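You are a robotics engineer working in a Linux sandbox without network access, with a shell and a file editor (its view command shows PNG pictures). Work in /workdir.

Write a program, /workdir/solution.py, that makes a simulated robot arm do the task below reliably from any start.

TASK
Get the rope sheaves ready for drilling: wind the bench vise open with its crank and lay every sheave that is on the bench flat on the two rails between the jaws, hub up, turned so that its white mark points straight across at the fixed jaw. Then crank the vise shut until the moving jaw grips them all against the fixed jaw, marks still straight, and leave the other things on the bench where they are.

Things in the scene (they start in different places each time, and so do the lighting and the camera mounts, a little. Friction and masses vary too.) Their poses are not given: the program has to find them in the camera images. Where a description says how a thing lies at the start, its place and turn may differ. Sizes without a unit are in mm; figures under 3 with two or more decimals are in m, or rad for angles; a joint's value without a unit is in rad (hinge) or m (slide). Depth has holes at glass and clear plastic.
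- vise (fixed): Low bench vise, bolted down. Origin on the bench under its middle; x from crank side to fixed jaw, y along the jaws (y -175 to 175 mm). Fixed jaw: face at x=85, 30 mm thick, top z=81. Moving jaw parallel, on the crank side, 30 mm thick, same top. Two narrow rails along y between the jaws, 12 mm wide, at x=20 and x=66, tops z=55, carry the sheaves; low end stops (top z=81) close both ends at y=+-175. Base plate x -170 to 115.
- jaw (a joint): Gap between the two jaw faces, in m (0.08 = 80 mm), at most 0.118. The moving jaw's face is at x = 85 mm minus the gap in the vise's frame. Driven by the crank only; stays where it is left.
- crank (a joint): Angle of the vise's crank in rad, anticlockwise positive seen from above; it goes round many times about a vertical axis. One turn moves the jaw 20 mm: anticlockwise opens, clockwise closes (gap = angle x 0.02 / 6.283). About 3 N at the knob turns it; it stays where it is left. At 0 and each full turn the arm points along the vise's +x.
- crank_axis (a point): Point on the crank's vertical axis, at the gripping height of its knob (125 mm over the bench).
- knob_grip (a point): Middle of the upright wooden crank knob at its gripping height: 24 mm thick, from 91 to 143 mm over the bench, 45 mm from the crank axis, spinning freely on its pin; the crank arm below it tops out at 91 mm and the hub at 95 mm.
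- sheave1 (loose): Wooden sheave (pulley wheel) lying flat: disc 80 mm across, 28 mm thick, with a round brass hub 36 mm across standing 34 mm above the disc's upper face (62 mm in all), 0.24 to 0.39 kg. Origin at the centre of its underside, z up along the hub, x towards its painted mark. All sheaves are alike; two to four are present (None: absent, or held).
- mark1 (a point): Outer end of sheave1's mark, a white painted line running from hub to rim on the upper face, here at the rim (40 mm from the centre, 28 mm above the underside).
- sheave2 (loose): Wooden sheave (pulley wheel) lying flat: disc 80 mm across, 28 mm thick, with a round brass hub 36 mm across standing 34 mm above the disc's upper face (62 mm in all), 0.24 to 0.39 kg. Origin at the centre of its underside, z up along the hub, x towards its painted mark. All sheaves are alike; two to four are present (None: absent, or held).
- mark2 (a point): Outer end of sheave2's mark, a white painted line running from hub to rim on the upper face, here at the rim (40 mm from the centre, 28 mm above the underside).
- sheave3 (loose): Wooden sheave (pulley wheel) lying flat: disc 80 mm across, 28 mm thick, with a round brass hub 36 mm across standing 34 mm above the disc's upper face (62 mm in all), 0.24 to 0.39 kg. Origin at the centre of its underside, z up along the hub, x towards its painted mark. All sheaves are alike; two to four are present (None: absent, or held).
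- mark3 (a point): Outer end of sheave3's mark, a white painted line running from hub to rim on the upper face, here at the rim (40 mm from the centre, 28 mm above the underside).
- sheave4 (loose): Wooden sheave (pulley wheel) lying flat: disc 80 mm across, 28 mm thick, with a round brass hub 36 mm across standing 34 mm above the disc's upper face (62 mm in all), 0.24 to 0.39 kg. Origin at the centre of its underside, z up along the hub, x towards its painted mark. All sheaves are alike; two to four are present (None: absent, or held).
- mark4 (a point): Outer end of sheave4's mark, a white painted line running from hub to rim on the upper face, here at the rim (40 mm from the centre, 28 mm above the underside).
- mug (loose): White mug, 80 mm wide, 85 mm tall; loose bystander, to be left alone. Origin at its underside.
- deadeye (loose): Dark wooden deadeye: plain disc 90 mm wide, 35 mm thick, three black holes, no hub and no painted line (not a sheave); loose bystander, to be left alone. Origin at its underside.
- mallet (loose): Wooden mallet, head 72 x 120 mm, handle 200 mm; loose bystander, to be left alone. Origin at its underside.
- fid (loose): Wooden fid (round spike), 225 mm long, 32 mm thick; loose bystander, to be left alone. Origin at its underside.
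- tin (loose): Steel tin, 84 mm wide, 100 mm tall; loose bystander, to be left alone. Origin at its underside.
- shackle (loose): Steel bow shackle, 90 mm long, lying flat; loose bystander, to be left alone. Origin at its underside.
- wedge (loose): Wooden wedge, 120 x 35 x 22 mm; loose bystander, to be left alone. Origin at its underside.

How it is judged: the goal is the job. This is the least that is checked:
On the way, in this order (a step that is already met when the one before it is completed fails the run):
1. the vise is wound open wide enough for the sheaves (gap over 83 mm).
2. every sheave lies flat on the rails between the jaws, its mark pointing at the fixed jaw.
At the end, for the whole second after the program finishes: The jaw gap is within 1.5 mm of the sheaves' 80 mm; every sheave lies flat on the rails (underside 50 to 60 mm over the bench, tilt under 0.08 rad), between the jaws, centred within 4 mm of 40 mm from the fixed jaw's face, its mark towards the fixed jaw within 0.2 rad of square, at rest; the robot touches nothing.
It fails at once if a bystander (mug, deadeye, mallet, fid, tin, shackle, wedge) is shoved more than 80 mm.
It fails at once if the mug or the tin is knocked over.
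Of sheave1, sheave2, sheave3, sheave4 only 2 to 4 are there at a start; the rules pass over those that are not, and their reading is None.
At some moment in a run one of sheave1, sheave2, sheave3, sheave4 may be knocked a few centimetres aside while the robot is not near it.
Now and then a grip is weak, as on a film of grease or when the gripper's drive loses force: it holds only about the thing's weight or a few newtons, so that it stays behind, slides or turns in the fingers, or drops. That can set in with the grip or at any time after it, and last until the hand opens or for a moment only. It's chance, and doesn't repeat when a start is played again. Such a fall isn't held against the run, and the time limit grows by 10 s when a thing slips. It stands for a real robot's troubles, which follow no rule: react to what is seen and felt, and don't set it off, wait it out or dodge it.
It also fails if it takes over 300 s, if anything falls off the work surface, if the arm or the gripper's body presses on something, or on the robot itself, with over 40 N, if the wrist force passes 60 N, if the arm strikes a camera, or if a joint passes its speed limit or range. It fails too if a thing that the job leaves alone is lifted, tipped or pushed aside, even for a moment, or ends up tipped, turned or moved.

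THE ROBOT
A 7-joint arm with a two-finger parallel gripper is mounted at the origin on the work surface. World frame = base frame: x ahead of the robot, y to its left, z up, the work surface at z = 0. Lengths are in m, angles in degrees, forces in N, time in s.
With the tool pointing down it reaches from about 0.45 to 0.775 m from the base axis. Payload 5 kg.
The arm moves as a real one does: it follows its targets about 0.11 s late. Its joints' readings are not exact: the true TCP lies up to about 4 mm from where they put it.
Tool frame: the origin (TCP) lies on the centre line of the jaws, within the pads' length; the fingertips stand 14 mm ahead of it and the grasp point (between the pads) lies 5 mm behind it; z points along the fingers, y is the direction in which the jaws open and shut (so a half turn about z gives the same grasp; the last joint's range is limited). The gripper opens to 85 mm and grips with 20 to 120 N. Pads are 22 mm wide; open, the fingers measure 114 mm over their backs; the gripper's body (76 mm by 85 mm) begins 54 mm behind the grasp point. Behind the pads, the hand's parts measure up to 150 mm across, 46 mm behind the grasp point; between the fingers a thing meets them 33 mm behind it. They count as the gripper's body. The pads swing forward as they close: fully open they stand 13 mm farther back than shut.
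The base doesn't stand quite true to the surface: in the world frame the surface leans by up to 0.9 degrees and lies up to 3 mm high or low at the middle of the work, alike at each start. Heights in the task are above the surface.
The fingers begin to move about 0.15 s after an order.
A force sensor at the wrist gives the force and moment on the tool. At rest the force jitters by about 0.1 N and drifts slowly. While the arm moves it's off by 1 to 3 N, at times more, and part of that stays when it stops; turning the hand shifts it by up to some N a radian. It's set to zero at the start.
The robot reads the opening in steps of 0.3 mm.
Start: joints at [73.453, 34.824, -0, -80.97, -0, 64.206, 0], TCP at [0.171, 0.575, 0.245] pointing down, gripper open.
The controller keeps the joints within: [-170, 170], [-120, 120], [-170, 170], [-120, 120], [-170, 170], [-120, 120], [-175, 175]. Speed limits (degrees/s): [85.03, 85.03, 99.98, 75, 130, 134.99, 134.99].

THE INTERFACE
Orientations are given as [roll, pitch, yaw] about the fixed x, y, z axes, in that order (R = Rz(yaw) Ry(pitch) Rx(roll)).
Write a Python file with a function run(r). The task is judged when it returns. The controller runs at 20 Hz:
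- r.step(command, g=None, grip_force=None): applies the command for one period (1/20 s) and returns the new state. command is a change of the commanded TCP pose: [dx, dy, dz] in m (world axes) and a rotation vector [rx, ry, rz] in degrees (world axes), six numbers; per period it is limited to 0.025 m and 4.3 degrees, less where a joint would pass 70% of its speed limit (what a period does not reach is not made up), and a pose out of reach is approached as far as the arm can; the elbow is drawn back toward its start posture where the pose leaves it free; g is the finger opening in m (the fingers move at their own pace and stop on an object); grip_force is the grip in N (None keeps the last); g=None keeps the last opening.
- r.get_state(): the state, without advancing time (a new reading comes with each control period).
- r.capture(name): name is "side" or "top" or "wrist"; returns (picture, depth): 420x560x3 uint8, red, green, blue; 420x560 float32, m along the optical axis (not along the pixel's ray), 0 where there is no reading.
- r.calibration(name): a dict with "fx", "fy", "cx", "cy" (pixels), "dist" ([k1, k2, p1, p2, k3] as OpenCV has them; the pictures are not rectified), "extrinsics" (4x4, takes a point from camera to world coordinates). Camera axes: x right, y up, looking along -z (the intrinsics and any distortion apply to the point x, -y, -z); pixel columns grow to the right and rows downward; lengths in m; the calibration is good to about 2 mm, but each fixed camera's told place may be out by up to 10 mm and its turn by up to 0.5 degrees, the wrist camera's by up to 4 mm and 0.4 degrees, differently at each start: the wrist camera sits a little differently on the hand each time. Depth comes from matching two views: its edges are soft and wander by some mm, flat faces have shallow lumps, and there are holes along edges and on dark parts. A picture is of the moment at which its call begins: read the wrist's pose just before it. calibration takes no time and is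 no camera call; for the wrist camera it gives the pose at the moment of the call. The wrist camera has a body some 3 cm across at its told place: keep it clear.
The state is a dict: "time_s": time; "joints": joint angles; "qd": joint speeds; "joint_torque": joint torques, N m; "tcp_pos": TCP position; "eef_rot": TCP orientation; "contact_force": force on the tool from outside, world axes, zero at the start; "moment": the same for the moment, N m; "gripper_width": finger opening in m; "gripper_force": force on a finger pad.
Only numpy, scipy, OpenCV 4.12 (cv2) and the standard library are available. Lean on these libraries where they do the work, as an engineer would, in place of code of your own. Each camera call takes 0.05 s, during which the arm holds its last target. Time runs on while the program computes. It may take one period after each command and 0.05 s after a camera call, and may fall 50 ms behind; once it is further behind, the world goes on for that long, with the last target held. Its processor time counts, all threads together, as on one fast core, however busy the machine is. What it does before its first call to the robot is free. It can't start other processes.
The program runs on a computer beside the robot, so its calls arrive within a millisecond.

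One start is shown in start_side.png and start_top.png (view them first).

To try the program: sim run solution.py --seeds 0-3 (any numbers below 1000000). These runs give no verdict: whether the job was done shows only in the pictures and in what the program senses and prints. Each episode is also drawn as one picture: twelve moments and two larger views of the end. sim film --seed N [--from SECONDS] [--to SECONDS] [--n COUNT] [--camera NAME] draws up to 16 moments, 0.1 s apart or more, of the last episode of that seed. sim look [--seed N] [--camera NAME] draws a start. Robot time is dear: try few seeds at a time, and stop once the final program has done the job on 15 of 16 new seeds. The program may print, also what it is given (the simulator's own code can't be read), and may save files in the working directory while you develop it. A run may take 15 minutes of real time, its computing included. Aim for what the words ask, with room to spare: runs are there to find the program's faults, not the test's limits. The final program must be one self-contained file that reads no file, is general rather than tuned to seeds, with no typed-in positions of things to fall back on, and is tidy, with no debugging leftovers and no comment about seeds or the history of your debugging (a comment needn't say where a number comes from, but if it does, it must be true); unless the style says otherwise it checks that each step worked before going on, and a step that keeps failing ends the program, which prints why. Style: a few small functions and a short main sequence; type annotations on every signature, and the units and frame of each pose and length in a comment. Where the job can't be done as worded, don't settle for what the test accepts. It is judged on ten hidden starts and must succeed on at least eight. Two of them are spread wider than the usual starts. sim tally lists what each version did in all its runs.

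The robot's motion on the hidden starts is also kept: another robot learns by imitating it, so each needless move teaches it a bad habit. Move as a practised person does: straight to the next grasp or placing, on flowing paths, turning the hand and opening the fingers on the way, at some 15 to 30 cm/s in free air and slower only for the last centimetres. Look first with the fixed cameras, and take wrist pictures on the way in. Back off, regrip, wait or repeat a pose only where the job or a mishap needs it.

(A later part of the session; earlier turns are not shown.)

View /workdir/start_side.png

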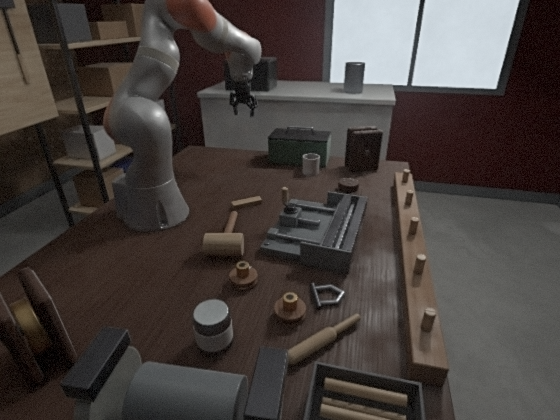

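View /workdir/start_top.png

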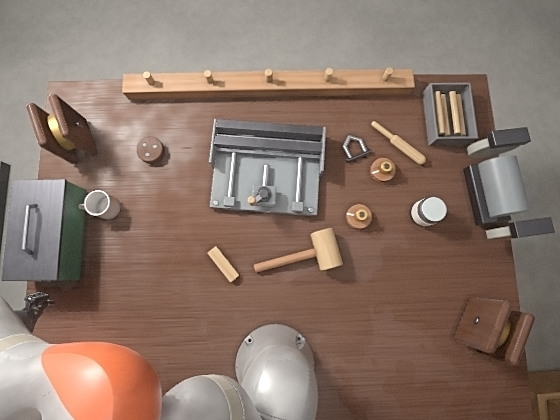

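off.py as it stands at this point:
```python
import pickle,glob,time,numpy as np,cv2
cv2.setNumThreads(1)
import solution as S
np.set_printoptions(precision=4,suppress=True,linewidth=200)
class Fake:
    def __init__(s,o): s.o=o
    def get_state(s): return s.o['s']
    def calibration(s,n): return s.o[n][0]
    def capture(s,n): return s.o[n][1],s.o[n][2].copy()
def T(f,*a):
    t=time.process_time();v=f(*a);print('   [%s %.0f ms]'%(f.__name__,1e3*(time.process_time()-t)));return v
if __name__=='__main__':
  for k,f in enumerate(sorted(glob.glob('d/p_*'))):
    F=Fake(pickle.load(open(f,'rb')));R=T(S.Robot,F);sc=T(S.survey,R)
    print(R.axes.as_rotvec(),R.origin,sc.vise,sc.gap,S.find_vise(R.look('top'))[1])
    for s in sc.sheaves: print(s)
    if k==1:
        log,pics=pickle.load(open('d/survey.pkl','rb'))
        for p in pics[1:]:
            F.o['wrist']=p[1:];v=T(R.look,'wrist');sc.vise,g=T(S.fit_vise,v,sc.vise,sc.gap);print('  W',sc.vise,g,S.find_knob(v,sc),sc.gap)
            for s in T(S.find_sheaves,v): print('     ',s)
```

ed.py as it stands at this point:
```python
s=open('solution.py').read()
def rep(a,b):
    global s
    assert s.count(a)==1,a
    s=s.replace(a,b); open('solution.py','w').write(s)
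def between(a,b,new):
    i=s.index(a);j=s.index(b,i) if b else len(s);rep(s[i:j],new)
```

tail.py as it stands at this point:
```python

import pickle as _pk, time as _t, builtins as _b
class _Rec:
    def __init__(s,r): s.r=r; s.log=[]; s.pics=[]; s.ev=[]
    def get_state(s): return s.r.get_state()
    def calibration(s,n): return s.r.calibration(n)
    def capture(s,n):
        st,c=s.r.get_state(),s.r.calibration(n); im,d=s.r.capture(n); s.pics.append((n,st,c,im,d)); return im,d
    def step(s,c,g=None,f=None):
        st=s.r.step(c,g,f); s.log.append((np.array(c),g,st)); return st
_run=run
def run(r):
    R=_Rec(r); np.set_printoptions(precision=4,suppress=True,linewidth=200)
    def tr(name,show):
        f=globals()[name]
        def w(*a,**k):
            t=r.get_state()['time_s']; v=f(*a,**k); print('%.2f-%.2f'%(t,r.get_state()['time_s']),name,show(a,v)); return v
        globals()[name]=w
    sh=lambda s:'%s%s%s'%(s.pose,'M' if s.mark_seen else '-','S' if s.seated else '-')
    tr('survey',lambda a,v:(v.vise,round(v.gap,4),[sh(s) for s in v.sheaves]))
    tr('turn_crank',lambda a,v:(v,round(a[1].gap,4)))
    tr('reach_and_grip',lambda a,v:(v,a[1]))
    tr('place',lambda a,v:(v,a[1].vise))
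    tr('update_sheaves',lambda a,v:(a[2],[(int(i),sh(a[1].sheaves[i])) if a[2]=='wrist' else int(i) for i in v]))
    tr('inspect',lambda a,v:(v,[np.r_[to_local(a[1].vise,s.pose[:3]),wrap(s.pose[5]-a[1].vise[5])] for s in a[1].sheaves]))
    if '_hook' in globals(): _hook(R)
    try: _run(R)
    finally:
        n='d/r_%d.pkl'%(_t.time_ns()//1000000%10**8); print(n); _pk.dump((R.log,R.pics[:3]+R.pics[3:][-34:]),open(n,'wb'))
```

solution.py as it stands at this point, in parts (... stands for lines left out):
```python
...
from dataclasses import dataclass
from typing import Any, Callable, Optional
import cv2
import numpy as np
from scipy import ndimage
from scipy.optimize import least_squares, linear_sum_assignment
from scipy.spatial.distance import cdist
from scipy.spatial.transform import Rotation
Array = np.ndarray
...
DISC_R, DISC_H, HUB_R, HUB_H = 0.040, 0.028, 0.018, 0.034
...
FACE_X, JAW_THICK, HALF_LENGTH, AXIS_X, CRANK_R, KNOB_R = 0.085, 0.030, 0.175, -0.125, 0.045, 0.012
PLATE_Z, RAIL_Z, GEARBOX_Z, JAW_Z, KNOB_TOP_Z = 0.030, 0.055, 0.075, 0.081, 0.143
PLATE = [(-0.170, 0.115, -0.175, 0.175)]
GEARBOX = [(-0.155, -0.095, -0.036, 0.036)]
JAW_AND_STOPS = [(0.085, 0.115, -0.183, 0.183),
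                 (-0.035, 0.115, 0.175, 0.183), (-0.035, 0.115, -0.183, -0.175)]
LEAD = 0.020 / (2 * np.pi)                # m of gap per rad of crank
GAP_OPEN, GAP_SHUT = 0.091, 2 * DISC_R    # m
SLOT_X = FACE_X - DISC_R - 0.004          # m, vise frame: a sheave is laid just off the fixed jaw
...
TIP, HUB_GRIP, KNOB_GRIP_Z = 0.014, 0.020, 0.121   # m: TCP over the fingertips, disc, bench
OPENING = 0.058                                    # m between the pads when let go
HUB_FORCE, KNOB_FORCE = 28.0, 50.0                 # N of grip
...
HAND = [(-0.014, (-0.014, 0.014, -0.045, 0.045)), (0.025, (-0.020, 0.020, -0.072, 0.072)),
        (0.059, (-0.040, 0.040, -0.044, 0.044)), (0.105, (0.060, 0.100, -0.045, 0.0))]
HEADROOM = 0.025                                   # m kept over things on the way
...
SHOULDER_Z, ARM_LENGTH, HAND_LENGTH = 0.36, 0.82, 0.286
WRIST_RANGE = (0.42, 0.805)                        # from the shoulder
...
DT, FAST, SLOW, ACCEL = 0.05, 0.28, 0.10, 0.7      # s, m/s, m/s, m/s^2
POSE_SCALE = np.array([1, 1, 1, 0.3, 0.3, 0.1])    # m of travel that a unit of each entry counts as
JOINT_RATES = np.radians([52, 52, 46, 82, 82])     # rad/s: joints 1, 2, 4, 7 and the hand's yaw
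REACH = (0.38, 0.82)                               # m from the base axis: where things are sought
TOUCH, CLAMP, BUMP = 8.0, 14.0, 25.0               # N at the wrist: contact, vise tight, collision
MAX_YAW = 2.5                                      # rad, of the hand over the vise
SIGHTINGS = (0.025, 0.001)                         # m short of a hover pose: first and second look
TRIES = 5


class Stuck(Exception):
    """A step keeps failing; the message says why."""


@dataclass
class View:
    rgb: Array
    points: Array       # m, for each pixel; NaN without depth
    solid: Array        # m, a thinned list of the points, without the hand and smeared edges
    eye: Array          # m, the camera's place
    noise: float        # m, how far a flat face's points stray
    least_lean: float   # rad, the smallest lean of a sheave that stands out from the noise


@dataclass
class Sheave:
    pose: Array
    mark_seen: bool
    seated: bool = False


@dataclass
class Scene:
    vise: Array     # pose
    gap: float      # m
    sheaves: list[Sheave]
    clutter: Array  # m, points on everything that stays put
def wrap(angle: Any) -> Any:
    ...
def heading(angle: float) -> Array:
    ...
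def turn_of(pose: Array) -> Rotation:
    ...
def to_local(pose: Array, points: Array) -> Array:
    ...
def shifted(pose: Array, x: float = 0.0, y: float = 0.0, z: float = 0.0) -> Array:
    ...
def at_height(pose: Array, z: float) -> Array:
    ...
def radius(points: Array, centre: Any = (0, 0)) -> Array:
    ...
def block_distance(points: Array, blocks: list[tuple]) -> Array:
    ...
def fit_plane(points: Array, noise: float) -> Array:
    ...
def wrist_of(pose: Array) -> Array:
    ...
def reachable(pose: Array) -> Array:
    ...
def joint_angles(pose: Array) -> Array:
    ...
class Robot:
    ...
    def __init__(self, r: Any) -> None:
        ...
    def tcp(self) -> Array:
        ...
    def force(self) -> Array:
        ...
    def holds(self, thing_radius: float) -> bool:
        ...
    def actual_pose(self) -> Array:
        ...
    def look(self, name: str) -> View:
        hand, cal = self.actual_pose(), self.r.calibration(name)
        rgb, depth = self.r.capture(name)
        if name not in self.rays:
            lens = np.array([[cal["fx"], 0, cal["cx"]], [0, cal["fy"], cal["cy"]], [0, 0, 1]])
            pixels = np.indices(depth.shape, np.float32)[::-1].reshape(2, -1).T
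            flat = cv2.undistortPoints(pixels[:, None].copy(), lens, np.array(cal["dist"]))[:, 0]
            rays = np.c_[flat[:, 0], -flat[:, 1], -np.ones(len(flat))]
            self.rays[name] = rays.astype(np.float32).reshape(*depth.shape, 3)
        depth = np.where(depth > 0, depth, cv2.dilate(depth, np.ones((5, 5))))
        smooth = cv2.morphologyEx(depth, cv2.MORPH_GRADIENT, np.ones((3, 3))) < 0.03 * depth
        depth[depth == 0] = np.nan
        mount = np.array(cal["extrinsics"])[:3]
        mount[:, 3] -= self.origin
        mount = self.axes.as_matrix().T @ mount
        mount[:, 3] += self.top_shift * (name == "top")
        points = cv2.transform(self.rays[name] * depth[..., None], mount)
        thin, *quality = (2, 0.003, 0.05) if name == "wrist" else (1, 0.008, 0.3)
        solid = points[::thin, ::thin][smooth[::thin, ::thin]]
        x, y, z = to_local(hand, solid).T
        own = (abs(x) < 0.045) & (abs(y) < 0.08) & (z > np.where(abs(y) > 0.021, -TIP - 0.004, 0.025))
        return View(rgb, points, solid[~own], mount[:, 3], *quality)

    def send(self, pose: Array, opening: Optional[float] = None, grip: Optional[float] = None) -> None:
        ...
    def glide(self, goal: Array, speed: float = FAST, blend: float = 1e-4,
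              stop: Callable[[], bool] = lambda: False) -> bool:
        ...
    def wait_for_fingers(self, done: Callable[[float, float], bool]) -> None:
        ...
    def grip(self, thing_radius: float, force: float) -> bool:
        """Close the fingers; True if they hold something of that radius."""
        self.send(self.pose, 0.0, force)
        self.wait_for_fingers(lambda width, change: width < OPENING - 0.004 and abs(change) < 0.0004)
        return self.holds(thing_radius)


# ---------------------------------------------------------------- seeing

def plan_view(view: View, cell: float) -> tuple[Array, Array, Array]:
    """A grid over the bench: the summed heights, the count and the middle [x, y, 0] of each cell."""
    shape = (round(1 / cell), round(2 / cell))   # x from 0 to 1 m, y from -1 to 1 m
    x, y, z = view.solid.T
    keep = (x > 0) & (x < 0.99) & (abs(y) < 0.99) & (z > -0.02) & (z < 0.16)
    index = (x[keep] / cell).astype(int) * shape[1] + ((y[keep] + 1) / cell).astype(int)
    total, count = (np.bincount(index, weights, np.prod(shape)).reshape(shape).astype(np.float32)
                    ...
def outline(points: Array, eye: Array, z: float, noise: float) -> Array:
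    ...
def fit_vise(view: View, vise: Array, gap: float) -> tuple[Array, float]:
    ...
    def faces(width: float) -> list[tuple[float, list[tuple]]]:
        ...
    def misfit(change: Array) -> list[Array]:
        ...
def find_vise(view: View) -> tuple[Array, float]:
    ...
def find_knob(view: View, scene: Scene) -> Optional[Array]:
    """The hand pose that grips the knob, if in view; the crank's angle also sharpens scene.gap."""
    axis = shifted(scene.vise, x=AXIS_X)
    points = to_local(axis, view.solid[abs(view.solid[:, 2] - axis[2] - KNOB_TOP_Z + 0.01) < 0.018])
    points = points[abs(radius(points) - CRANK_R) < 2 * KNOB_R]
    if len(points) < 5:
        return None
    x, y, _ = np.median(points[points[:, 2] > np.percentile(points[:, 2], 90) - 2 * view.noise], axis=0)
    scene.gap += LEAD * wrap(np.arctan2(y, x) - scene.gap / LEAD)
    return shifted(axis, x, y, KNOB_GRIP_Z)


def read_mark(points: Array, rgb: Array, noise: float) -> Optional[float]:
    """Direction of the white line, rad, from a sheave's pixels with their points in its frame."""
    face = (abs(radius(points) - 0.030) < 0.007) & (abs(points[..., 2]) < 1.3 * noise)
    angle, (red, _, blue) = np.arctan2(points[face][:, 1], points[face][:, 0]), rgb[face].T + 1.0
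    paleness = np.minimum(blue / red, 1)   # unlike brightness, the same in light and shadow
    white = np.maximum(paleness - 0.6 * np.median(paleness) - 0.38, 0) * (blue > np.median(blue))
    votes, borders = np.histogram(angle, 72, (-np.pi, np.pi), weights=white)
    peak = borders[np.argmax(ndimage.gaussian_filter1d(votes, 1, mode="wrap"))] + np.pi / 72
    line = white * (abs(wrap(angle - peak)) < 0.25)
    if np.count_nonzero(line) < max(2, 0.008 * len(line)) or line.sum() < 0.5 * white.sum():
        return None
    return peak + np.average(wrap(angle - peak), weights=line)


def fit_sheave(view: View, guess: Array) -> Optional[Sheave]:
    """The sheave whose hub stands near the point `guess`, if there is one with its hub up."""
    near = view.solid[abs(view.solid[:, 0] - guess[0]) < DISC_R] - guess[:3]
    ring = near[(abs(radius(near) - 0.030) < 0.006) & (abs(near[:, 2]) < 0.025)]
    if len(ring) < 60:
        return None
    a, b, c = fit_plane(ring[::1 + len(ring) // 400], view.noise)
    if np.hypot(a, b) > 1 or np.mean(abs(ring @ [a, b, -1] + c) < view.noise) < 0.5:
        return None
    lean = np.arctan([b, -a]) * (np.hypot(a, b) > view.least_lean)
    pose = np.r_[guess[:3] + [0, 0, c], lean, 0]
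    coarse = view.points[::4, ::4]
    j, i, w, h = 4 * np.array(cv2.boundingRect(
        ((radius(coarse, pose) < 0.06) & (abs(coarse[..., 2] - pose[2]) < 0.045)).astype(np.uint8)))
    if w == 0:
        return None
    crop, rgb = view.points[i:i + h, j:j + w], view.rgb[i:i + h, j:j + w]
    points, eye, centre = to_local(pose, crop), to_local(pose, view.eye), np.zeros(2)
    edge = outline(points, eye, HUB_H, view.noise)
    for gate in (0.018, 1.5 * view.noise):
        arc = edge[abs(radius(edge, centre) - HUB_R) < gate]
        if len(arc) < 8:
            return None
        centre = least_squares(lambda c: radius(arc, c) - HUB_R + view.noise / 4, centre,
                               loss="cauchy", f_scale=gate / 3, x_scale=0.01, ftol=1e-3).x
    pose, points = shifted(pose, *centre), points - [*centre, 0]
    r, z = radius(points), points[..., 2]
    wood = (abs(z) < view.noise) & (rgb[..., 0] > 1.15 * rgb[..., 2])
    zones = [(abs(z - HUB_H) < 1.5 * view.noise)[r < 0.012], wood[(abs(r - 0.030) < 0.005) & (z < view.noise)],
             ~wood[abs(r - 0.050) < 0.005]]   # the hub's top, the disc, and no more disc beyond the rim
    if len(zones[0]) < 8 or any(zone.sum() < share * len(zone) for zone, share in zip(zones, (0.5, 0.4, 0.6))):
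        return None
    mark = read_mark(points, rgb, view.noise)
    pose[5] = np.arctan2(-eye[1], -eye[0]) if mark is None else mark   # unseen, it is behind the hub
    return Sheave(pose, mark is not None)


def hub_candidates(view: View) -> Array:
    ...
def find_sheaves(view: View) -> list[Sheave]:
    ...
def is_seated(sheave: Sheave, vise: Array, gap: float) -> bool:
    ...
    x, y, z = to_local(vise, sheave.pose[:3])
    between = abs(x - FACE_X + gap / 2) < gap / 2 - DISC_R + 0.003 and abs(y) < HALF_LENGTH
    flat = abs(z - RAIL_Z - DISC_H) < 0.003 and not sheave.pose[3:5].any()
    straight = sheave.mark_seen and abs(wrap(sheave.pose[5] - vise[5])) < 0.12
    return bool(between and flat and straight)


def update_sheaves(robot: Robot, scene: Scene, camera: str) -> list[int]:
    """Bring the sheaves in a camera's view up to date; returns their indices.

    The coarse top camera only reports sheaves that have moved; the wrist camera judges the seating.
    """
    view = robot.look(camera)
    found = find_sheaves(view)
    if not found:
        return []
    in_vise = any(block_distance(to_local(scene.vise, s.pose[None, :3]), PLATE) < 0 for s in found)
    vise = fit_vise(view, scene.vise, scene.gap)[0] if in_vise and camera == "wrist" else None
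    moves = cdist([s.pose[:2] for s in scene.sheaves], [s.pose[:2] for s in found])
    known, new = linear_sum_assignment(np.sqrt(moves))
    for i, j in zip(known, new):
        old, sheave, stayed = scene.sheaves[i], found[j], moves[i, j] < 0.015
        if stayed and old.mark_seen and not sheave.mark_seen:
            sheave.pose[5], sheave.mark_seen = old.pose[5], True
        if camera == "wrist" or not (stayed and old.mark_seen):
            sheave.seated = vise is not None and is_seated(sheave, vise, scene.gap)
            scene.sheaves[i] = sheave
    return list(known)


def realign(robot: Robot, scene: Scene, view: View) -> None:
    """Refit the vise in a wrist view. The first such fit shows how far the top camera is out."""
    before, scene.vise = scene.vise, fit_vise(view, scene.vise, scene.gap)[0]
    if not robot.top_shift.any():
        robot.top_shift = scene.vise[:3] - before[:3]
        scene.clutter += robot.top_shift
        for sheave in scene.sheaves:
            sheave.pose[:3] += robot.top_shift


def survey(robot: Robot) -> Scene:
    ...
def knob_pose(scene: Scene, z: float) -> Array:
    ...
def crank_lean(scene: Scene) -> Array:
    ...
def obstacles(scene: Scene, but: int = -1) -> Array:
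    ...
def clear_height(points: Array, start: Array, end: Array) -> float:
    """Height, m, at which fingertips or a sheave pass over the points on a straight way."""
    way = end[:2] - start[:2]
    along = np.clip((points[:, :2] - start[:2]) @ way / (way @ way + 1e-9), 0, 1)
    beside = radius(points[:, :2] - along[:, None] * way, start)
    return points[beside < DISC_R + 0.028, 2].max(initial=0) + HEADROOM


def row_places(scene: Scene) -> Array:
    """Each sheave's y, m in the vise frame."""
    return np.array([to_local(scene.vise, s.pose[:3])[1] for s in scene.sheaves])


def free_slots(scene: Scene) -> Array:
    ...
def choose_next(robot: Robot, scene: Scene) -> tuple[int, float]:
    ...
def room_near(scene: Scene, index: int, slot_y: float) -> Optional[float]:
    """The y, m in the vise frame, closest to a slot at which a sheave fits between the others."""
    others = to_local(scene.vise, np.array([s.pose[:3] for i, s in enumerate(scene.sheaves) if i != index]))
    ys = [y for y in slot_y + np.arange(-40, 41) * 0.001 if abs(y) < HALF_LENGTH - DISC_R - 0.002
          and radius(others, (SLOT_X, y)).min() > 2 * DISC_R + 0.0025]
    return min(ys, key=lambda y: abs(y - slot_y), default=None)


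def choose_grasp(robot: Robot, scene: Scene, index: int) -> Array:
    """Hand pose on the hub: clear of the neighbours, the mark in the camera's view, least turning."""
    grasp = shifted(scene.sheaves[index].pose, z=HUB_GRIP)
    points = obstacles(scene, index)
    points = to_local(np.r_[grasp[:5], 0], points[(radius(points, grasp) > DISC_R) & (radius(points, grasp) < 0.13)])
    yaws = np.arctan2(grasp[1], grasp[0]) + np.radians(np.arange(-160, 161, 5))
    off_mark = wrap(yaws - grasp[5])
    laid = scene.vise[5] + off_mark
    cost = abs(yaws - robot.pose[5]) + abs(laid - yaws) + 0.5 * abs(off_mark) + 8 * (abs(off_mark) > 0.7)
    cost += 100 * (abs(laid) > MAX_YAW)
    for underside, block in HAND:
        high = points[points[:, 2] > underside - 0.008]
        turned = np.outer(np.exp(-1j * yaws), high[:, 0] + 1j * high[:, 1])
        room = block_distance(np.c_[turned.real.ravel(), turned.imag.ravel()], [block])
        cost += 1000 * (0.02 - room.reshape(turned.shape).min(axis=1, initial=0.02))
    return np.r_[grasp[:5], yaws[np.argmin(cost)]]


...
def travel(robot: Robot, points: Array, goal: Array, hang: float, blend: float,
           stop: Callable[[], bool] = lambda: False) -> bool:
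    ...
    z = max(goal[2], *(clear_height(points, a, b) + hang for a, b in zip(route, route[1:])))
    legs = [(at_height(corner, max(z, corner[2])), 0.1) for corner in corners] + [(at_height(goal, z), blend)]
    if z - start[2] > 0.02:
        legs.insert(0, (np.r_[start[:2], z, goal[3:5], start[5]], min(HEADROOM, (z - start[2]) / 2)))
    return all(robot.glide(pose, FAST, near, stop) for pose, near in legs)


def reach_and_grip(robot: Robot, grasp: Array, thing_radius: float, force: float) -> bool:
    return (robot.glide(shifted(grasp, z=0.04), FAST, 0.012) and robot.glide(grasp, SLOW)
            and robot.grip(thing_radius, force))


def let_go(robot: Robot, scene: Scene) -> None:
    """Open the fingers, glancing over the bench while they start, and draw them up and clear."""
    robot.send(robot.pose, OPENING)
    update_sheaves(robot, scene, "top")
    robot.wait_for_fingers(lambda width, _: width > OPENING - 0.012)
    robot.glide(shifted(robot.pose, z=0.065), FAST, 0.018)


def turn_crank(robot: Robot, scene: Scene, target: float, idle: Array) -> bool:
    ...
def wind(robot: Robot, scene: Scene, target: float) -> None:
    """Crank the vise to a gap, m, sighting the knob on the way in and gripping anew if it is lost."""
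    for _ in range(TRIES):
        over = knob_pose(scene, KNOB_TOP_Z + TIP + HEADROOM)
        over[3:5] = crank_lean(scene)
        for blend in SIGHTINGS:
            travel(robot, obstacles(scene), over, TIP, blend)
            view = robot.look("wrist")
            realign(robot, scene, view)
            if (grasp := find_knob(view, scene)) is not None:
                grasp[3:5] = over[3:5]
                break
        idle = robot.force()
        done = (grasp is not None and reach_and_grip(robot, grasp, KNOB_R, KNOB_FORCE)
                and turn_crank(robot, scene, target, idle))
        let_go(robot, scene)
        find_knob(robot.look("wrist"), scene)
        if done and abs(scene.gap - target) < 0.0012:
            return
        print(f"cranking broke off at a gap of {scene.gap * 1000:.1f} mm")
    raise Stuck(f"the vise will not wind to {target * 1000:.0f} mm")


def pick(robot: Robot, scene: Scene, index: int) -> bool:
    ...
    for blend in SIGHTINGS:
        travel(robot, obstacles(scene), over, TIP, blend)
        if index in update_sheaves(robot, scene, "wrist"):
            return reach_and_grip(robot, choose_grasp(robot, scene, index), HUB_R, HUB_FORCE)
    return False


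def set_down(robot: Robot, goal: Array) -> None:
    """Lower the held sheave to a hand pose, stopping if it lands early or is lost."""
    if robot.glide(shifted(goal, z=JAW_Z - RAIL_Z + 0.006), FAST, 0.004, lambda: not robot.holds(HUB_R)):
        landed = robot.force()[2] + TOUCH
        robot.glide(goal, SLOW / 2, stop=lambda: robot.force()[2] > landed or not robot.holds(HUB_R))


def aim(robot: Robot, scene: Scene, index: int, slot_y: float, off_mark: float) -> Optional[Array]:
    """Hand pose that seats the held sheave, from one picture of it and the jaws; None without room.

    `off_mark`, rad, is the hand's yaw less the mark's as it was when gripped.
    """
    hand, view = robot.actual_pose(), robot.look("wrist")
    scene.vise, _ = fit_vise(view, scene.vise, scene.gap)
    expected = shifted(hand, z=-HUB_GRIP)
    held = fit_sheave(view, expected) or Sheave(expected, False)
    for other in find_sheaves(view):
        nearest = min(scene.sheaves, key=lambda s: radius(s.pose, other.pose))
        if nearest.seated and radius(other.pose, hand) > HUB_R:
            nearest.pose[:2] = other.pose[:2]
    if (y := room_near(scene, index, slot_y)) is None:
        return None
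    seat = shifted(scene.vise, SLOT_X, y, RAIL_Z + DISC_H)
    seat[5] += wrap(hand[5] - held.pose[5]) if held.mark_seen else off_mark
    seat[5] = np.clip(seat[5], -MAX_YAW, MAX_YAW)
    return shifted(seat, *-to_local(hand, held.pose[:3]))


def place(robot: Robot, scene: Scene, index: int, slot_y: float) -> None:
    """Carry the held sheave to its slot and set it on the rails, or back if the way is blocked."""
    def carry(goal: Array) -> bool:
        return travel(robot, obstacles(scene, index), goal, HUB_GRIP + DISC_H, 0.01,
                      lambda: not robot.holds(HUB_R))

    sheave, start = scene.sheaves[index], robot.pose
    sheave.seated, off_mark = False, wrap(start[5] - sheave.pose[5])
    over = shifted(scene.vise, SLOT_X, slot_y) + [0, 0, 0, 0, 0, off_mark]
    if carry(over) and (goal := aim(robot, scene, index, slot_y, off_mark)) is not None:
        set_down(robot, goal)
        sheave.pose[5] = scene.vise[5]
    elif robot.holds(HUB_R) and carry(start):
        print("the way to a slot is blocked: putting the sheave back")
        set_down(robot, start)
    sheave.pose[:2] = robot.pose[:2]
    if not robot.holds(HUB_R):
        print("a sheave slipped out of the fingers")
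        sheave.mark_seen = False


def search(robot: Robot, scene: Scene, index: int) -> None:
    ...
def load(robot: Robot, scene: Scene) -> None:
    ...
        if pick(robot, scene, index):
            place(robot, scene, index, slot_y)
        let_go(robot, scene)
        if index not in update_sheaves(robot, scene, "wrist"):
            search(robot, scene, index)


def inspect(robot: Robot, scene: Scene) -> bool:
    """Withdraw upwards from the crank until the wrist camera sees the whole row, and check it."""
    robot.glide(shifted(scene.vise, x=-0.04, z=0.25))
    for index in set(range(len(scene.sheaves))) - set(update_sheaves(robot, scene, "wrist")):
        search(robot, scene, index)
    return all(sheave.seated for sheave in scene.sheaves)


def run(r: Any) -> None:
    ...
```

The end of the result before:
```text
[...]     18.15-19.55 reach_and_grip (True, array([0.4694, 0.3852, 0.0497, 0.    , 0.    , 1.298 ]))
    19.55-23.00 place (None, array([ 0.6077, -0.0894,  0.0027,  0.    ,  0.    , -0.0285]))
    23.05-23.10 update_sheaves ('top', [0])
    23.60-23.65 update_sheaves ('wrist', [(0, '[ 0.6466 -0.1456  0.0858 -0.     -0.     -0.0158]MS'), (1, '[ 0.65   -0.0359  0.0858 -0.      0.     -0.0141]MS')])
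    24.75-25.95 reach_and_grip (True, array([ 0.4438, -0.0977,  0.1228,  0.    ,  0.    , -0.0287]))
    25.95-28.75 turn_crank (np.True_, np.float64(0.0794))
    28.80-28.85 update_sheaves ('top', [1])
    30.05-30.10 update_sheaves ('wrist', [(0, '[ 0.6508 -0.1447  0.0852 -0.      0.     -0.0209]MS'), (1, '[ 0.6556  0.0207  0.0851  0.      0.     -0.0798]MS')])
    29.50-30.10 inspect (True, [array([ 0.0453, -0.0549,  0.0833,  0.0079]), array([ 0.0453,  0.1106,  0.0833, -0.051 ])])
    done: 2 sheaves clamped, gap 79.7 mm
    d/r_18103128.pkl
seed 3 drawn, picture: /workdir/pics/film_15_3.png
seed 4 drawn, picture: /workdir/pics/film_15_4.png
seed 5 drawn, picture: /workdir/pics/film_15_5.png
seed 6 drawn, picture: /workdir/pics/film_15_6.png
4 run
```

```bash
cd /workdir; cat > off3.py <<'E'
from off import *
import sys
out=[]
for f in sys.argv[1:]:
    log,pics=pickle.load(open(f,'rb'));print(f)
    F=Fake({'s':pics[0][1],**{p[0]:p[2:] for p in pics[:3]}});R=S.Robot(F)
    for p in pics[3:]:
        if p[0]!='top':continue
        F.o['top']=p[2:];F.o['s']=p[1];v=R.look('top');sh=S.find_sheaves(v);t=p[1]['time_s']
        print('%.2f'%t,len(S.hub_candidates(v)),*['%s%s'%(s.pose.round(3),'M' if s.mark_seen else '') for s in sh])
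        if f==sys.argv[1] and t>12: out.append(p[3][...,::-1])
cv2.imwrite('m.png',np.hstack(out[:3]))
E
python3 off3.py d/r_18131411.pkl d/r_18110414.pkl d/r1.pkl
```

View /workdir/m.png

```text
d/r_18131411.pkl
0.15 10 [ 0.339 -0.334  0.026 -0.     0.     1.728]M [ 0.419  0.382  0.027 -0.     0.    -2.279]M [ 0.469 -0.383  0.027 -0.     0.     2.758]M
0.20 9 [ 0.34  -0.336  0.024  0.    -0.     1.772]M [ 0.42   0.387  0.027 -0.    -0.    -2.192]M [ 0.471 -0.384  0.026  0.     0.     2.769]M
10.30 12 [ 0.339 -0.333  0.026 -0.    -0.     1.737]M [ 0.416  0.381  0.027 -0.     0.    -2.218]M [ 0.471 -0.385  0.027 -0.    -0.     2.737]M
17.20 5 [ 0.417  0.383  0.027 -0.    -0.    -2.193]M [ 0.47  -0.386  0.026  0.     0.     2.705]M
25.25 7 [ 0.416  0.382  0.028 -0.    -0.    -2.211]M [ 0.644 -0.108  0.08  -0.     0.    -0.171]
29.20 11 [ 0.417  0.389  0.027 -0.     0.    -2.093]M [ 0.638 -0.213  0.079  0.     0.    -0.098]M [ 0.647 -0.111  0.082  0.    -0.     0.019]M
35.10 9 [ 0.418  0.384  0.026 -0.    -0.    -2.223]M
43.05 5 [ 0.636 -0.22   0.078  0.     0.    -0.457]
48.80 9 [ 0.666 -0.003  0.081 -0.    -0.    -0.063]M
d/r_18110414.pkl
0.15 11 [ 0.442 -0.272  0.022  0.     0.    -2.077]M [ 0.467  0.24   0.021 -0.    -0.     0.972]M [ 0.512 -0.44   0.022  0.     0.     0.004]M
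0.20 12 [ 0.439 -0.27   0.023 -0.    -0.    -2.012]M [ 0.468  0.24   0.022  0.    -0.     0.995]M [ 0.511 -0.44   0.023  0.     0.     0.002]M
9.95 13 [ 0.441 -0.275  0.021  0.    -0.    -2.103]M [ 0.468  0.239  0.02  -0.     0.     0.985]M [ 0.515 -0.437  0.024  0.    -0.    -0.077]M
16.40 13 [ 0.468  0.24   0.021 -0.     0.     0.99 ]M [ 0.511 -0.444  0.023  0.    -0.     0.207]M
22.25 7 [ 0.511 -0.438  0.024  0.    -0.     0.001]M [ 0.624 -0.016  0.077  0.     0.    -0.044]
29.10 8 [ 0.623 -0.028  0.076 -0.     0.    -1.12 ]M [ 0.632  0.089  0.076 -0.    -0.    -0.107]M
34.80 9 [ 0.636  0.08   0.08  -0.    -0.     0.108]M
d/r1.pkl
0.15 12 [ 0.392  0.365  0.027 -0.     0.     1.265]M [ 0.431 -0.45   0.024  0.     0.     1.925]M [ 0.481  0.254  0.026  0.    -0.    -2.841]M [ 0.51  -0.301  0.025  0.    -0.     2.526]M
0.20 13 [ 0.394  0.366  0.028 -0.     0.     1.288]M [ 0.428 -0.447  0.024  0.    -0.     1.856]M [ 0.479  0.254  0.026  0.    -0.    -2.805]M [ 0.508 -0.298  0.025 -0.    -0.     2.57 ]M
```

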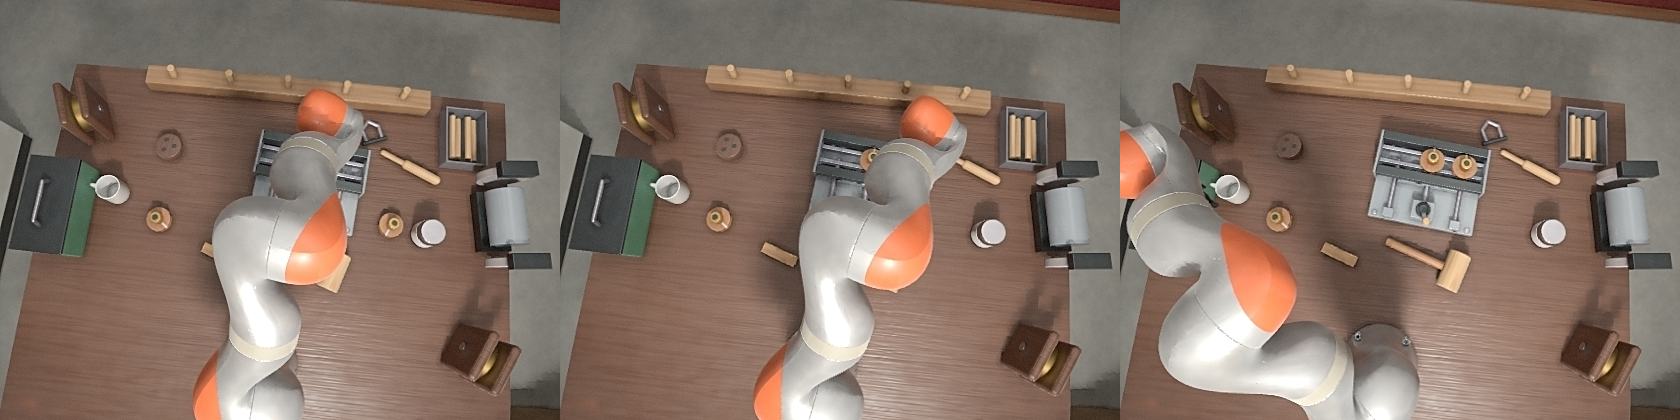

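```bash
cd /workdir; cat > off4.py <<'E'
from off import *
rng=np.random.default_rng(0);n=miss=0
sets=[]
for f in sorted(glob.glob('d/p_*')):
    o=pickle.load(open(f,'rb'));sets.append((f,o,[(o['s'],o['top']),(o['s'],o['top2'])]))
for f in sorted(glob.glob('d/r*')):
    log,pics=pickle.load(open(f,'rb'));sets.append((f,{'s':pics[0][1],**{p[0]:p[2:] for p in pics[:3]}},[(p[1],p[2:]) for p in pics if p[0]=='top']))
for f,o,tops in sets:
    F=Fake(dict(o));R=S.Robot(F);ref=S.survey(R).sheaves
    for st,t in tops:
        for k in range(5):
            F.o['top']=t;F.o['s']=st;R.top_shift=rng.uniform(-.005,.005,3);sh=S.find_sheaves(R.look('top'));n+=1
            for s in sh:
                if min(S.radius(s.pose,q.pose) for q in ref)>.02 and not(abs(s.pose[2]-.083)<.016 and abs(s.pose[1])<.26 and s.pose[0]>.58) or s.pose[3:5].any(): print('FP?',f,round(st['time_s'],1),s)
            if st['time_s']<1:
                for q in ref:
                    if min(S.radius(s.pose,q.pose) for s in sh)>.02: print('miss',f,q.pose)
print(n)
E
python3 off4.py
```

```text
FP? d/r_18131411.pkl 25.2 Sheave(pose=array([ 0.4852,  0.5177,  0.0091,  0.    , -0.    ,  1.2024]), mark_seen=False, seated=False)
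FP? d/r_18131411.pkl 25.2 Sheave(pose=array([ 0.4916,  0.5218,  0.0068,  0.    , -0.    ,  1.2098]), mark_seen=False, seated=False)
365
```

```bash
cd /workdir; python3 - <<'E'
from ed import rep,between
rep("""    if np.hypot(a, b) > 1 or np.mean(abs(ring @ [a, b, -1] + c) < view.noise) < 0.5:
""","""    level = np.mean(abs(ring @ [a, b, -1] + c) < view.noise)
    if level < 0.5 or np.hypot(a, b) > 1.2 or guess[2] + c < DISC_H - 0.012:
""")
rep("1.15 * rgb","1.2 * rgb")
between("def update_sheaves","def realign",'''def update_sheaves(view: View, scene: Scene) -> list[int]:
    """Bring the sheaves in a view up to date; returns their indices.

    The coarse top camera only reports sheaves that have moved; the wrist camera judges the seating.
    """
    found, seen, close = find_sheaves(view), [], view.camera == "wrist"
    if not found:
        return seen
    in_vise = any(block_distance(to_local(scene.vise, s.pose[None, :3]), PLATE) < 0 for s in found)
    vise = fit_vise(view, scene.vise, scene.gap)[0] if in_vise and close else None
    moves = cdist([s.pose[:2] for s in scene.sheaves], [s.pose[:2] for s in found])
    for i, j in zip(*linear_sum_assignment(np.sqrt(np.minimum(moves, 0.15)))):
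        old, new, stayed = scene.sheaves[i], found[j], moves[i, j] < 0.015
        if moves[i, j] >= 0.15:   # too far for a knock: only a dropped sheave can have got there
            dropped = [k for k, s in enumerate(scene.sheaves) if s.dropped and moves[k].min() >= 0.15]
            if not dropped:
                continue
            i = dropped[0]
        if stayed and old.mark_seen and not new.mark_seen:
            new.pose[5], new.mark_seen = old.pose[5], True
        if close or not (stayed and old.mark_seen):
            new.seated = vise is not None and is_seated(new, vise, scene.gap)
            scene.sheaves[i] = new
        seen.append(i)
    return seen


''')
rep("    seated: bool = False\n","    seated: bool = False\n    dropped: bool = False\n")
rep("class View:\n","class View:\n    camera: str\n")
rep("return View(rgb,","return View(name, rgb,")
between("def row_places","def choose_grasp",'''def row_places(scene: Scene) -> tuple[Array, Array]:
    """Each sheave's y, m in the vise frame, and whether it takes up room between the jaws."""
    x, y, _ = to_local(scene.vise, np.array([s.pose[:3] for s in scene.sheaves])).T
    return y, (abs(x - SLOT_X) < 2 * DISC_R) & (abs(y) < HALF_LENGTH + 0.02)


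def even_slots(scene: Scene) -> Array:
    """The y, m in the vise frame, of an evenly spaced row of all the sheaves."""
    count = len(scene.sheaves)
    return min(0.11, 2 * (HALF_LENGTH + DISC_R) / (count + 1)) * (np.arange(count) - (count - 1) / 2)


def room_left(taken: Array) -> int:
    """How many more sheaves fit in the row beside those at the given y, m in the vise frame."""
    ends = np.sort(np.r_[taken, -HALF_LENGTH - DISC_R, HALF_LENGTH + DISC_R])
    return int(np.maximum(np.diff(ends) // LEAST_PITCH - 1, 0).sum())


def to_lay(scene: Scene) -> list[int]:
    """The sheaves not seated, and the most displaced seated one if the row has no room for them."""
    ys, _ = row_places(scene)
    seated = [i for i, sheave in enumerate(scene.sheaves) if sheave.seated]
    waiting = [i for i in range(len(ys)) if i not in seated]
    if room_left(ys[seated]) < len(waiting):
        waiting.append(max(seated, key=lambda i: abs(even_slots(scene) - ys[i]).min()))
    return waiting


def choose_slot(scene: Scene, index: int) -> Optional[float]:
    """A sheave's y in the row, m in the vise frame, leaving the nearer places to those on its side."""
    (ys, inside), slots = row_places(scene), even_slots(scene)
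    others = np.arange(len(ys)) != index
    taken, outside = ys[inside & others], ys[~inside & others]
    slots = np.delete(slots, linear_sum_assignment(abs(taken[:, None] - slots))[1])
    behind = 0 if inside[index] else np.count_nonzero(outside * ys[index] > 0)
    wanted = sorted(slots, key=lambda slot: abs(slot - ys[index]))[behind]
    last = HALF_LENGTH + DISC_R - LEAST_PITCH
    spots = np.arange(-last, last, 0.001)
    play = abs(spots[:, None] - np.r_[taken, -last - LEAST_PITCH, last + LEAST_PITCH]).min(axis=1) - LEAST_PITCH
    order = np.argsort(abs(spots - wanted) - 2 * np.minimum(play, 0.003))
    return next((y for y in spots[order][play[order] >= 0] if room_left(np.r_[taken, y]) >= len(outside)), None)


''')
rep("# Hand.\n","LEAST_PITCH = 2 * DISC_R + 0.002          # m between the centres of neighbours in the row\n# Hand.\n")
rep('''    update_sheaves(robot, scene, "top")
    robot.wait''','''    update_sheaves(robot.look("top"), scene)
    robot.wait''')
between("\n    def grip(","\n\n# ---------------------------------------------------------------- seeing","")
between("def reach_and_grip","def let_go",'''def take_hold(robot: Robot, scene: Scene, grasp: Array, thing_radius: float, force: float) -> bool:
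    """Go down to a grasp and close the fingers, glancing over the bench while they start."""
    if not (robot.glide(shifted(grasp, z=0.04), FAST, 0.012) and robot.glide(grasp, SLOW)):
        return False
    robot.send(robot.pose, 0.0, force)
    update_sheaves(robot.look("top"), scene)
    robot.wait_for_fingers(lambda width, change: width < OPENING - 0.004 and abs(change) < 0.0004)
    return robot.holds(thing_radius)


''')
rep("reach_and_grip(robot, grasp, KNOB_R","take_hold(robot, scene, grasp, KNOB_R")
between("def pick(","def set_down",'''def approach(robot: Robot, scene: Scene, index: int) -> bool:
    """Go over a sheave; True once the wrist camera has sighted it on the way in."""
    over = shifted(choose_grasp(robot, scene, index), z=0.07)
    return any(travel(robot, obstacles(scene), over, TIP, blend)
               and index in update_sheaves(robot.look("wrist"), scene) for blend in SIGHTINGS)


''')
rep("index: int, slot_y: float, off_mark","index: int, off_mark")
between("    for other in find_sheaves(view):","        return None",'''    for other in find_sheaves(view):
        nearest = min(scene.sheaves, key=lambda s: radius(s.pose, other.pose))
        if nearest.seated and radius(other.pose, hand) > HUB_R:
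            nearest.pose[:2] = other.pose[:2]
    if (y := choose_slot(scene, index)) is None:
''')
between("def place(","def inspect",'''def place(robot: Robot, scene: Scene, index: int) -> None:
    """Carry the held sheave to its slot and set it on the rails, or back if the way is blocked."""
    def carry(goal: Array) -> bool:
        return travel(robot, obstacles(scene, index), goal, HUB_GRIP + DISC_H, 0.01,
                      lambda: not robot.holds(HUB_R))

    if (slot_y := choose_slot(scene, index)) is None:
        return
    sheave, start = scene.sheaves[index], robot.pose
    sheave.seated, off_mark = False, wrap(start[5] - sheave.pose[5])
    over = shifted(scene.vise, SLOT_X, slot_y)
    over[5] = np.clip(over[5] + off_mark, -MAX_YAW, MAX_YAW)
    goal = aim(robot, scene, index, off_mark) if carry(over) else None
    if goal is not None and (radius(goal, over) < 0.012 or carry(goal)):
        set_down(robot, goal)
        sheave.pose[5] = scene.vise[5]
    elif robot.holds(HUB_R) and carry(start):
        print("the way to a slot is blocked: putting the sheave back")
        set_down(robot, start)
    sheave.pose[:2] = robot.pose[:2]
    if not robot.holds(HUB_R):
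        print("a sheave slipped out of the fingers")
        sheave.mark_seen, sheave.dropped = False, True


def search(robot: Robot, scene: Scene, index: int) -> None:
    """Look for a missing sheave from high over where it was last, from one side and then the other."""
    for side in (-0.05, 0.05):
        last = np.r_[scene.sheaves[index].pose[:2], 0.26, 0, 0, robot.pose[5]]
        travel(robot, obstacles(scene), shifted(last, -0.04, side), TIP, 0.005)
        if any(index in update_sheaves(robot.look(camera), scene) for camera in ("wrist", "top")):
            return
    raise Stuck("a sheave is out of sight or no longer lies hub up")


def load(robot: Robot, scene: Scene) -> None:
    """Lay the sheaves, any amiss in the vise first and then the nearest; look at each on leaving it."""
    tries = [0] * len(scene.sheaves)
    while waiting := to_lay(scene):
        _, inside = row_places(scene)
        index = min(waiting, key=lambda i: (not inside[i], radius(scene.sheaves[i].pose, robot.pose)))
        tries[index] += 1
        if tries[index] > TRIES:
            raise Stuck("a sheave cannot be gripped or seated")
        in_sight = approach(robot, scene, index)
        if in_sight and index in to_lay(scene):
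            if take_hold(robot, scene, choose_grasp(robot, scene, index), HUB_R, HUB_FORCE):
                place(robot, scene, index)
            let_go(robot, scene)
            in_sight = index in update_sheaves(robot.look("wrist"), scene)
        if not in_sight:
            search(robot, scene, index)


''')
rep('set(update_sheaves(robot, scene, "wrist"))','set(update_sheaves(robot.look("wrist"), scene))')
E
python3 - <<'E'
s=open('/workdir/tail.py').read()
import re
s=s.replace("tr('reach_and_grip',lambda a,v:(v,a[1]))","tr('take_hold',lambda a,v:(v,a[2]))")
s=re.sub(r"tr\('update_sheaves'.*","tr('update_sheaves',lambda a,v:[(int(i),sh(a[1].sheaves[i])) if a[0].camera=='wrist' else int(i) for i in v])",s)
s=s.replace("    if '_hook'","    tr('search',lambda a,v:a[2])\n    if '_hook'")
open('/workdir/tail.py','w').write(s)
E
cat > go.sh <<'E'
cat solution.py $2 tail.py > dev.py; sim run dev.py --seeds $1 > out.txt; cat out.txt >> all.txt; grep -v -e update_sheaves -e 'take_hold (True' -e survey -e drawn out.txt | sed 's/place (None.*/place/'
E
sh go.sh 7-12
```

```text
seed 7: ran (54.97 s, 0.22 s of it while the program computed)
  peaks (forces smoothed over 0.04 s; joint_speed as a share of its limit): {'wrist_N': 17.11, 'joint_speed': 0.62}
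  printed:
    3.91-10.41 turn_crank (True, np.float64(0.0909))
    13.76-16.86 place
    20.51-23.41 place
    27.86-31.21 place
    34.11-36.91 turn_crank (np.True_, np.float64(0.0795))
    37.66-38.26 inspect (False, [array([ 0.045 , -0.1195,  0.0839, -0.1317]), array([ 0.0458,  0.1045,  0.0826, -0.0006]), array([ 0.0456, -0.0026,  0.0832,  0.0212])])
    39.86-41.36 turn_crank (True, np.float64(0.0907))
    44.41-45.91 place
    49.41-52.16 turn_crank (np.True_, np.float64(0.0795))
    52.91-53.51 inspect (True, [array([ 0.0444, -0.1084,  0.0839,  0.0094]), array([ 0.0451,  0.1049,  0.0827, -0.0007]), array([ 0.0446, -0.0022,  0.0832,  0.0194])])
    done: 3 sheaves clamped, gap 79.8 mm
    d/r_18399288.pkl
seed 8: ran (54.48 s, 0.23 s of it while the program computed)
  peaks (forces smoothed over 0.04 s; joint_speed as a share of its limit): {'wrist_N': 17.05, 'joint_speed': 0.62}
  printed:
    4.38-9.72 turn_crank (True, np.float64(0.0908))
    13.78-17.73 place
    20.98-20.98 place
    24.12-25.68 place
    28.68-31.93 place
    35.83-39.08 place
    43.17-46.02 place
    49.08-51.73 turn_crank (np.True_, np.float64(0.0796))
    52.48-53.08 inspect (True, [array([0.0452, 0.1275, 0.0829, 0.011 ]), array([0.0454, 0.0418, 0.0831, 0.0285]), array([ 0.0451, -0.1284,  0.0837, -0.0128]), array([ 0.045 , -0.0443,  0.0835,  0.0141])])
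    done: 4 sheaves clamped, gap 79.8 mm
    d/r_18413731.pkl
seed 9: ran (47.51 s, 0.41 s of it while the program computed)
  peaks (forces smoothed over 0.04 s; joint_speed as a share of its limit): {'wrist_N': 21.84, 'joint_speed': 0.62}
  printed:
    4.30-9.95 turn_crank (True, np.float64(0.0908))
    13.67-16.92 place
    20.87-24.67 place
    28.82-31.92 place
    35.87-39.07 place
    42.07-44.72 turn_crank (np.True_, np.float64(0.0796))
    45.47-46.12 inspect (True, [array([ 0.0456,  0.1281,  0.0824, -0.0518]), array([ 0.0455, -0.043 ,  0.0835,  0.012 ]), array([0.0453, 0.0414, 0.0829, 0.0171]), array([ 0.0452, -0.1291,  0.0839, -0.0123])])
    done: 4 sheaves clamped, gap 79.8 mm
    d/r_18393578.pkl
seed 10: ran (43.94 s, 0.24 s of it while the program computed)
  peaks (forces smoothed over 0.04 s; joint_speed as a share of its limit): {'wrist_N': 37.34, 'joint_speed': 0.61}
  printed:
    3.92-4.42 turn_crank (False, np.float64(0.034))
    cranking broke off at a gap of 34.8 mm
    6.52-12.32 turn_crank (True, np.float64(0.0908))
    15.72-18.77 place
    22.47-25.97 place
    30.17-33.17 place
    36.07-36.77 turn_crank (False, np.float64(0.0875))
    cranking broke off at a gap of 86.0 mm
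    38.87-41.17 turn_crank (np.True_, np.float64(0.0795))
    41.92-42.52 inspect (True, [array([0.0447, 0.1066, 0.0832, 0.0083]), array([ 0.0447, -0.0003,  0.0831,  0.0047]), array([ 0.0446, -0.1079,  0.0829, -0.0145])])
    done: 3 sheaves clamped, gap 79.7 mm
    d/r_18384268.pkl
seed 11: ran (42.18 s, 0.07 s of it while the program computed)
  peaks (forces smoothed over 0.04 s; joint_speed as a share of its limit): {'wrist_N': 17.35, 'joint_speed': 0.62}
  printed:
    3.85-10.60 turn_crank (True, np.float64(0.0907))
    14.50-18.10 place
    22.65-26.70 place
    30.50-33.60 place
    36.75-39.45 turn_crank (np.True_, np.float64(0.0795))
    40.20-40.80 inspect (True, [array([ 0.0454,  0.0014,  0.083 , -0.0502]), array([ 0.0444, -0.109 ,  0.0837, -0.001 ]), array([0.0456, 0.1041, 0.0825, 0.0286])])
    done: 3 sheaves clamped, gap 79.8 mm
    d/r_18456879.pkl
seed 12: ran (34.76 s, 0.06 s of it while the program computed)
  peaks (forces smoothed over 0.04 s; joint_speed as a share of its limit): {'wrist_N': 15.79, 'joint_speed': 0.61}
  printed:
    3.90-10.30 turn_crank (True, np.float64(0.0909))
    14.05-17.65 place
    22.20-26.25 place
    29.20-32.05 turn_crank (np.True_, np.float64(0.0794))
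    32.80-33.40 inspect (True, [array([ 0.0455, -0.0535,  0.0832, -0.0251]), array([ 0.0458,  0.0571,  0.0829, -0.0073])])
    done: 2 sheaves clamped, gap 79.8 mm
    d/r_18443270.pkl
6 run
```

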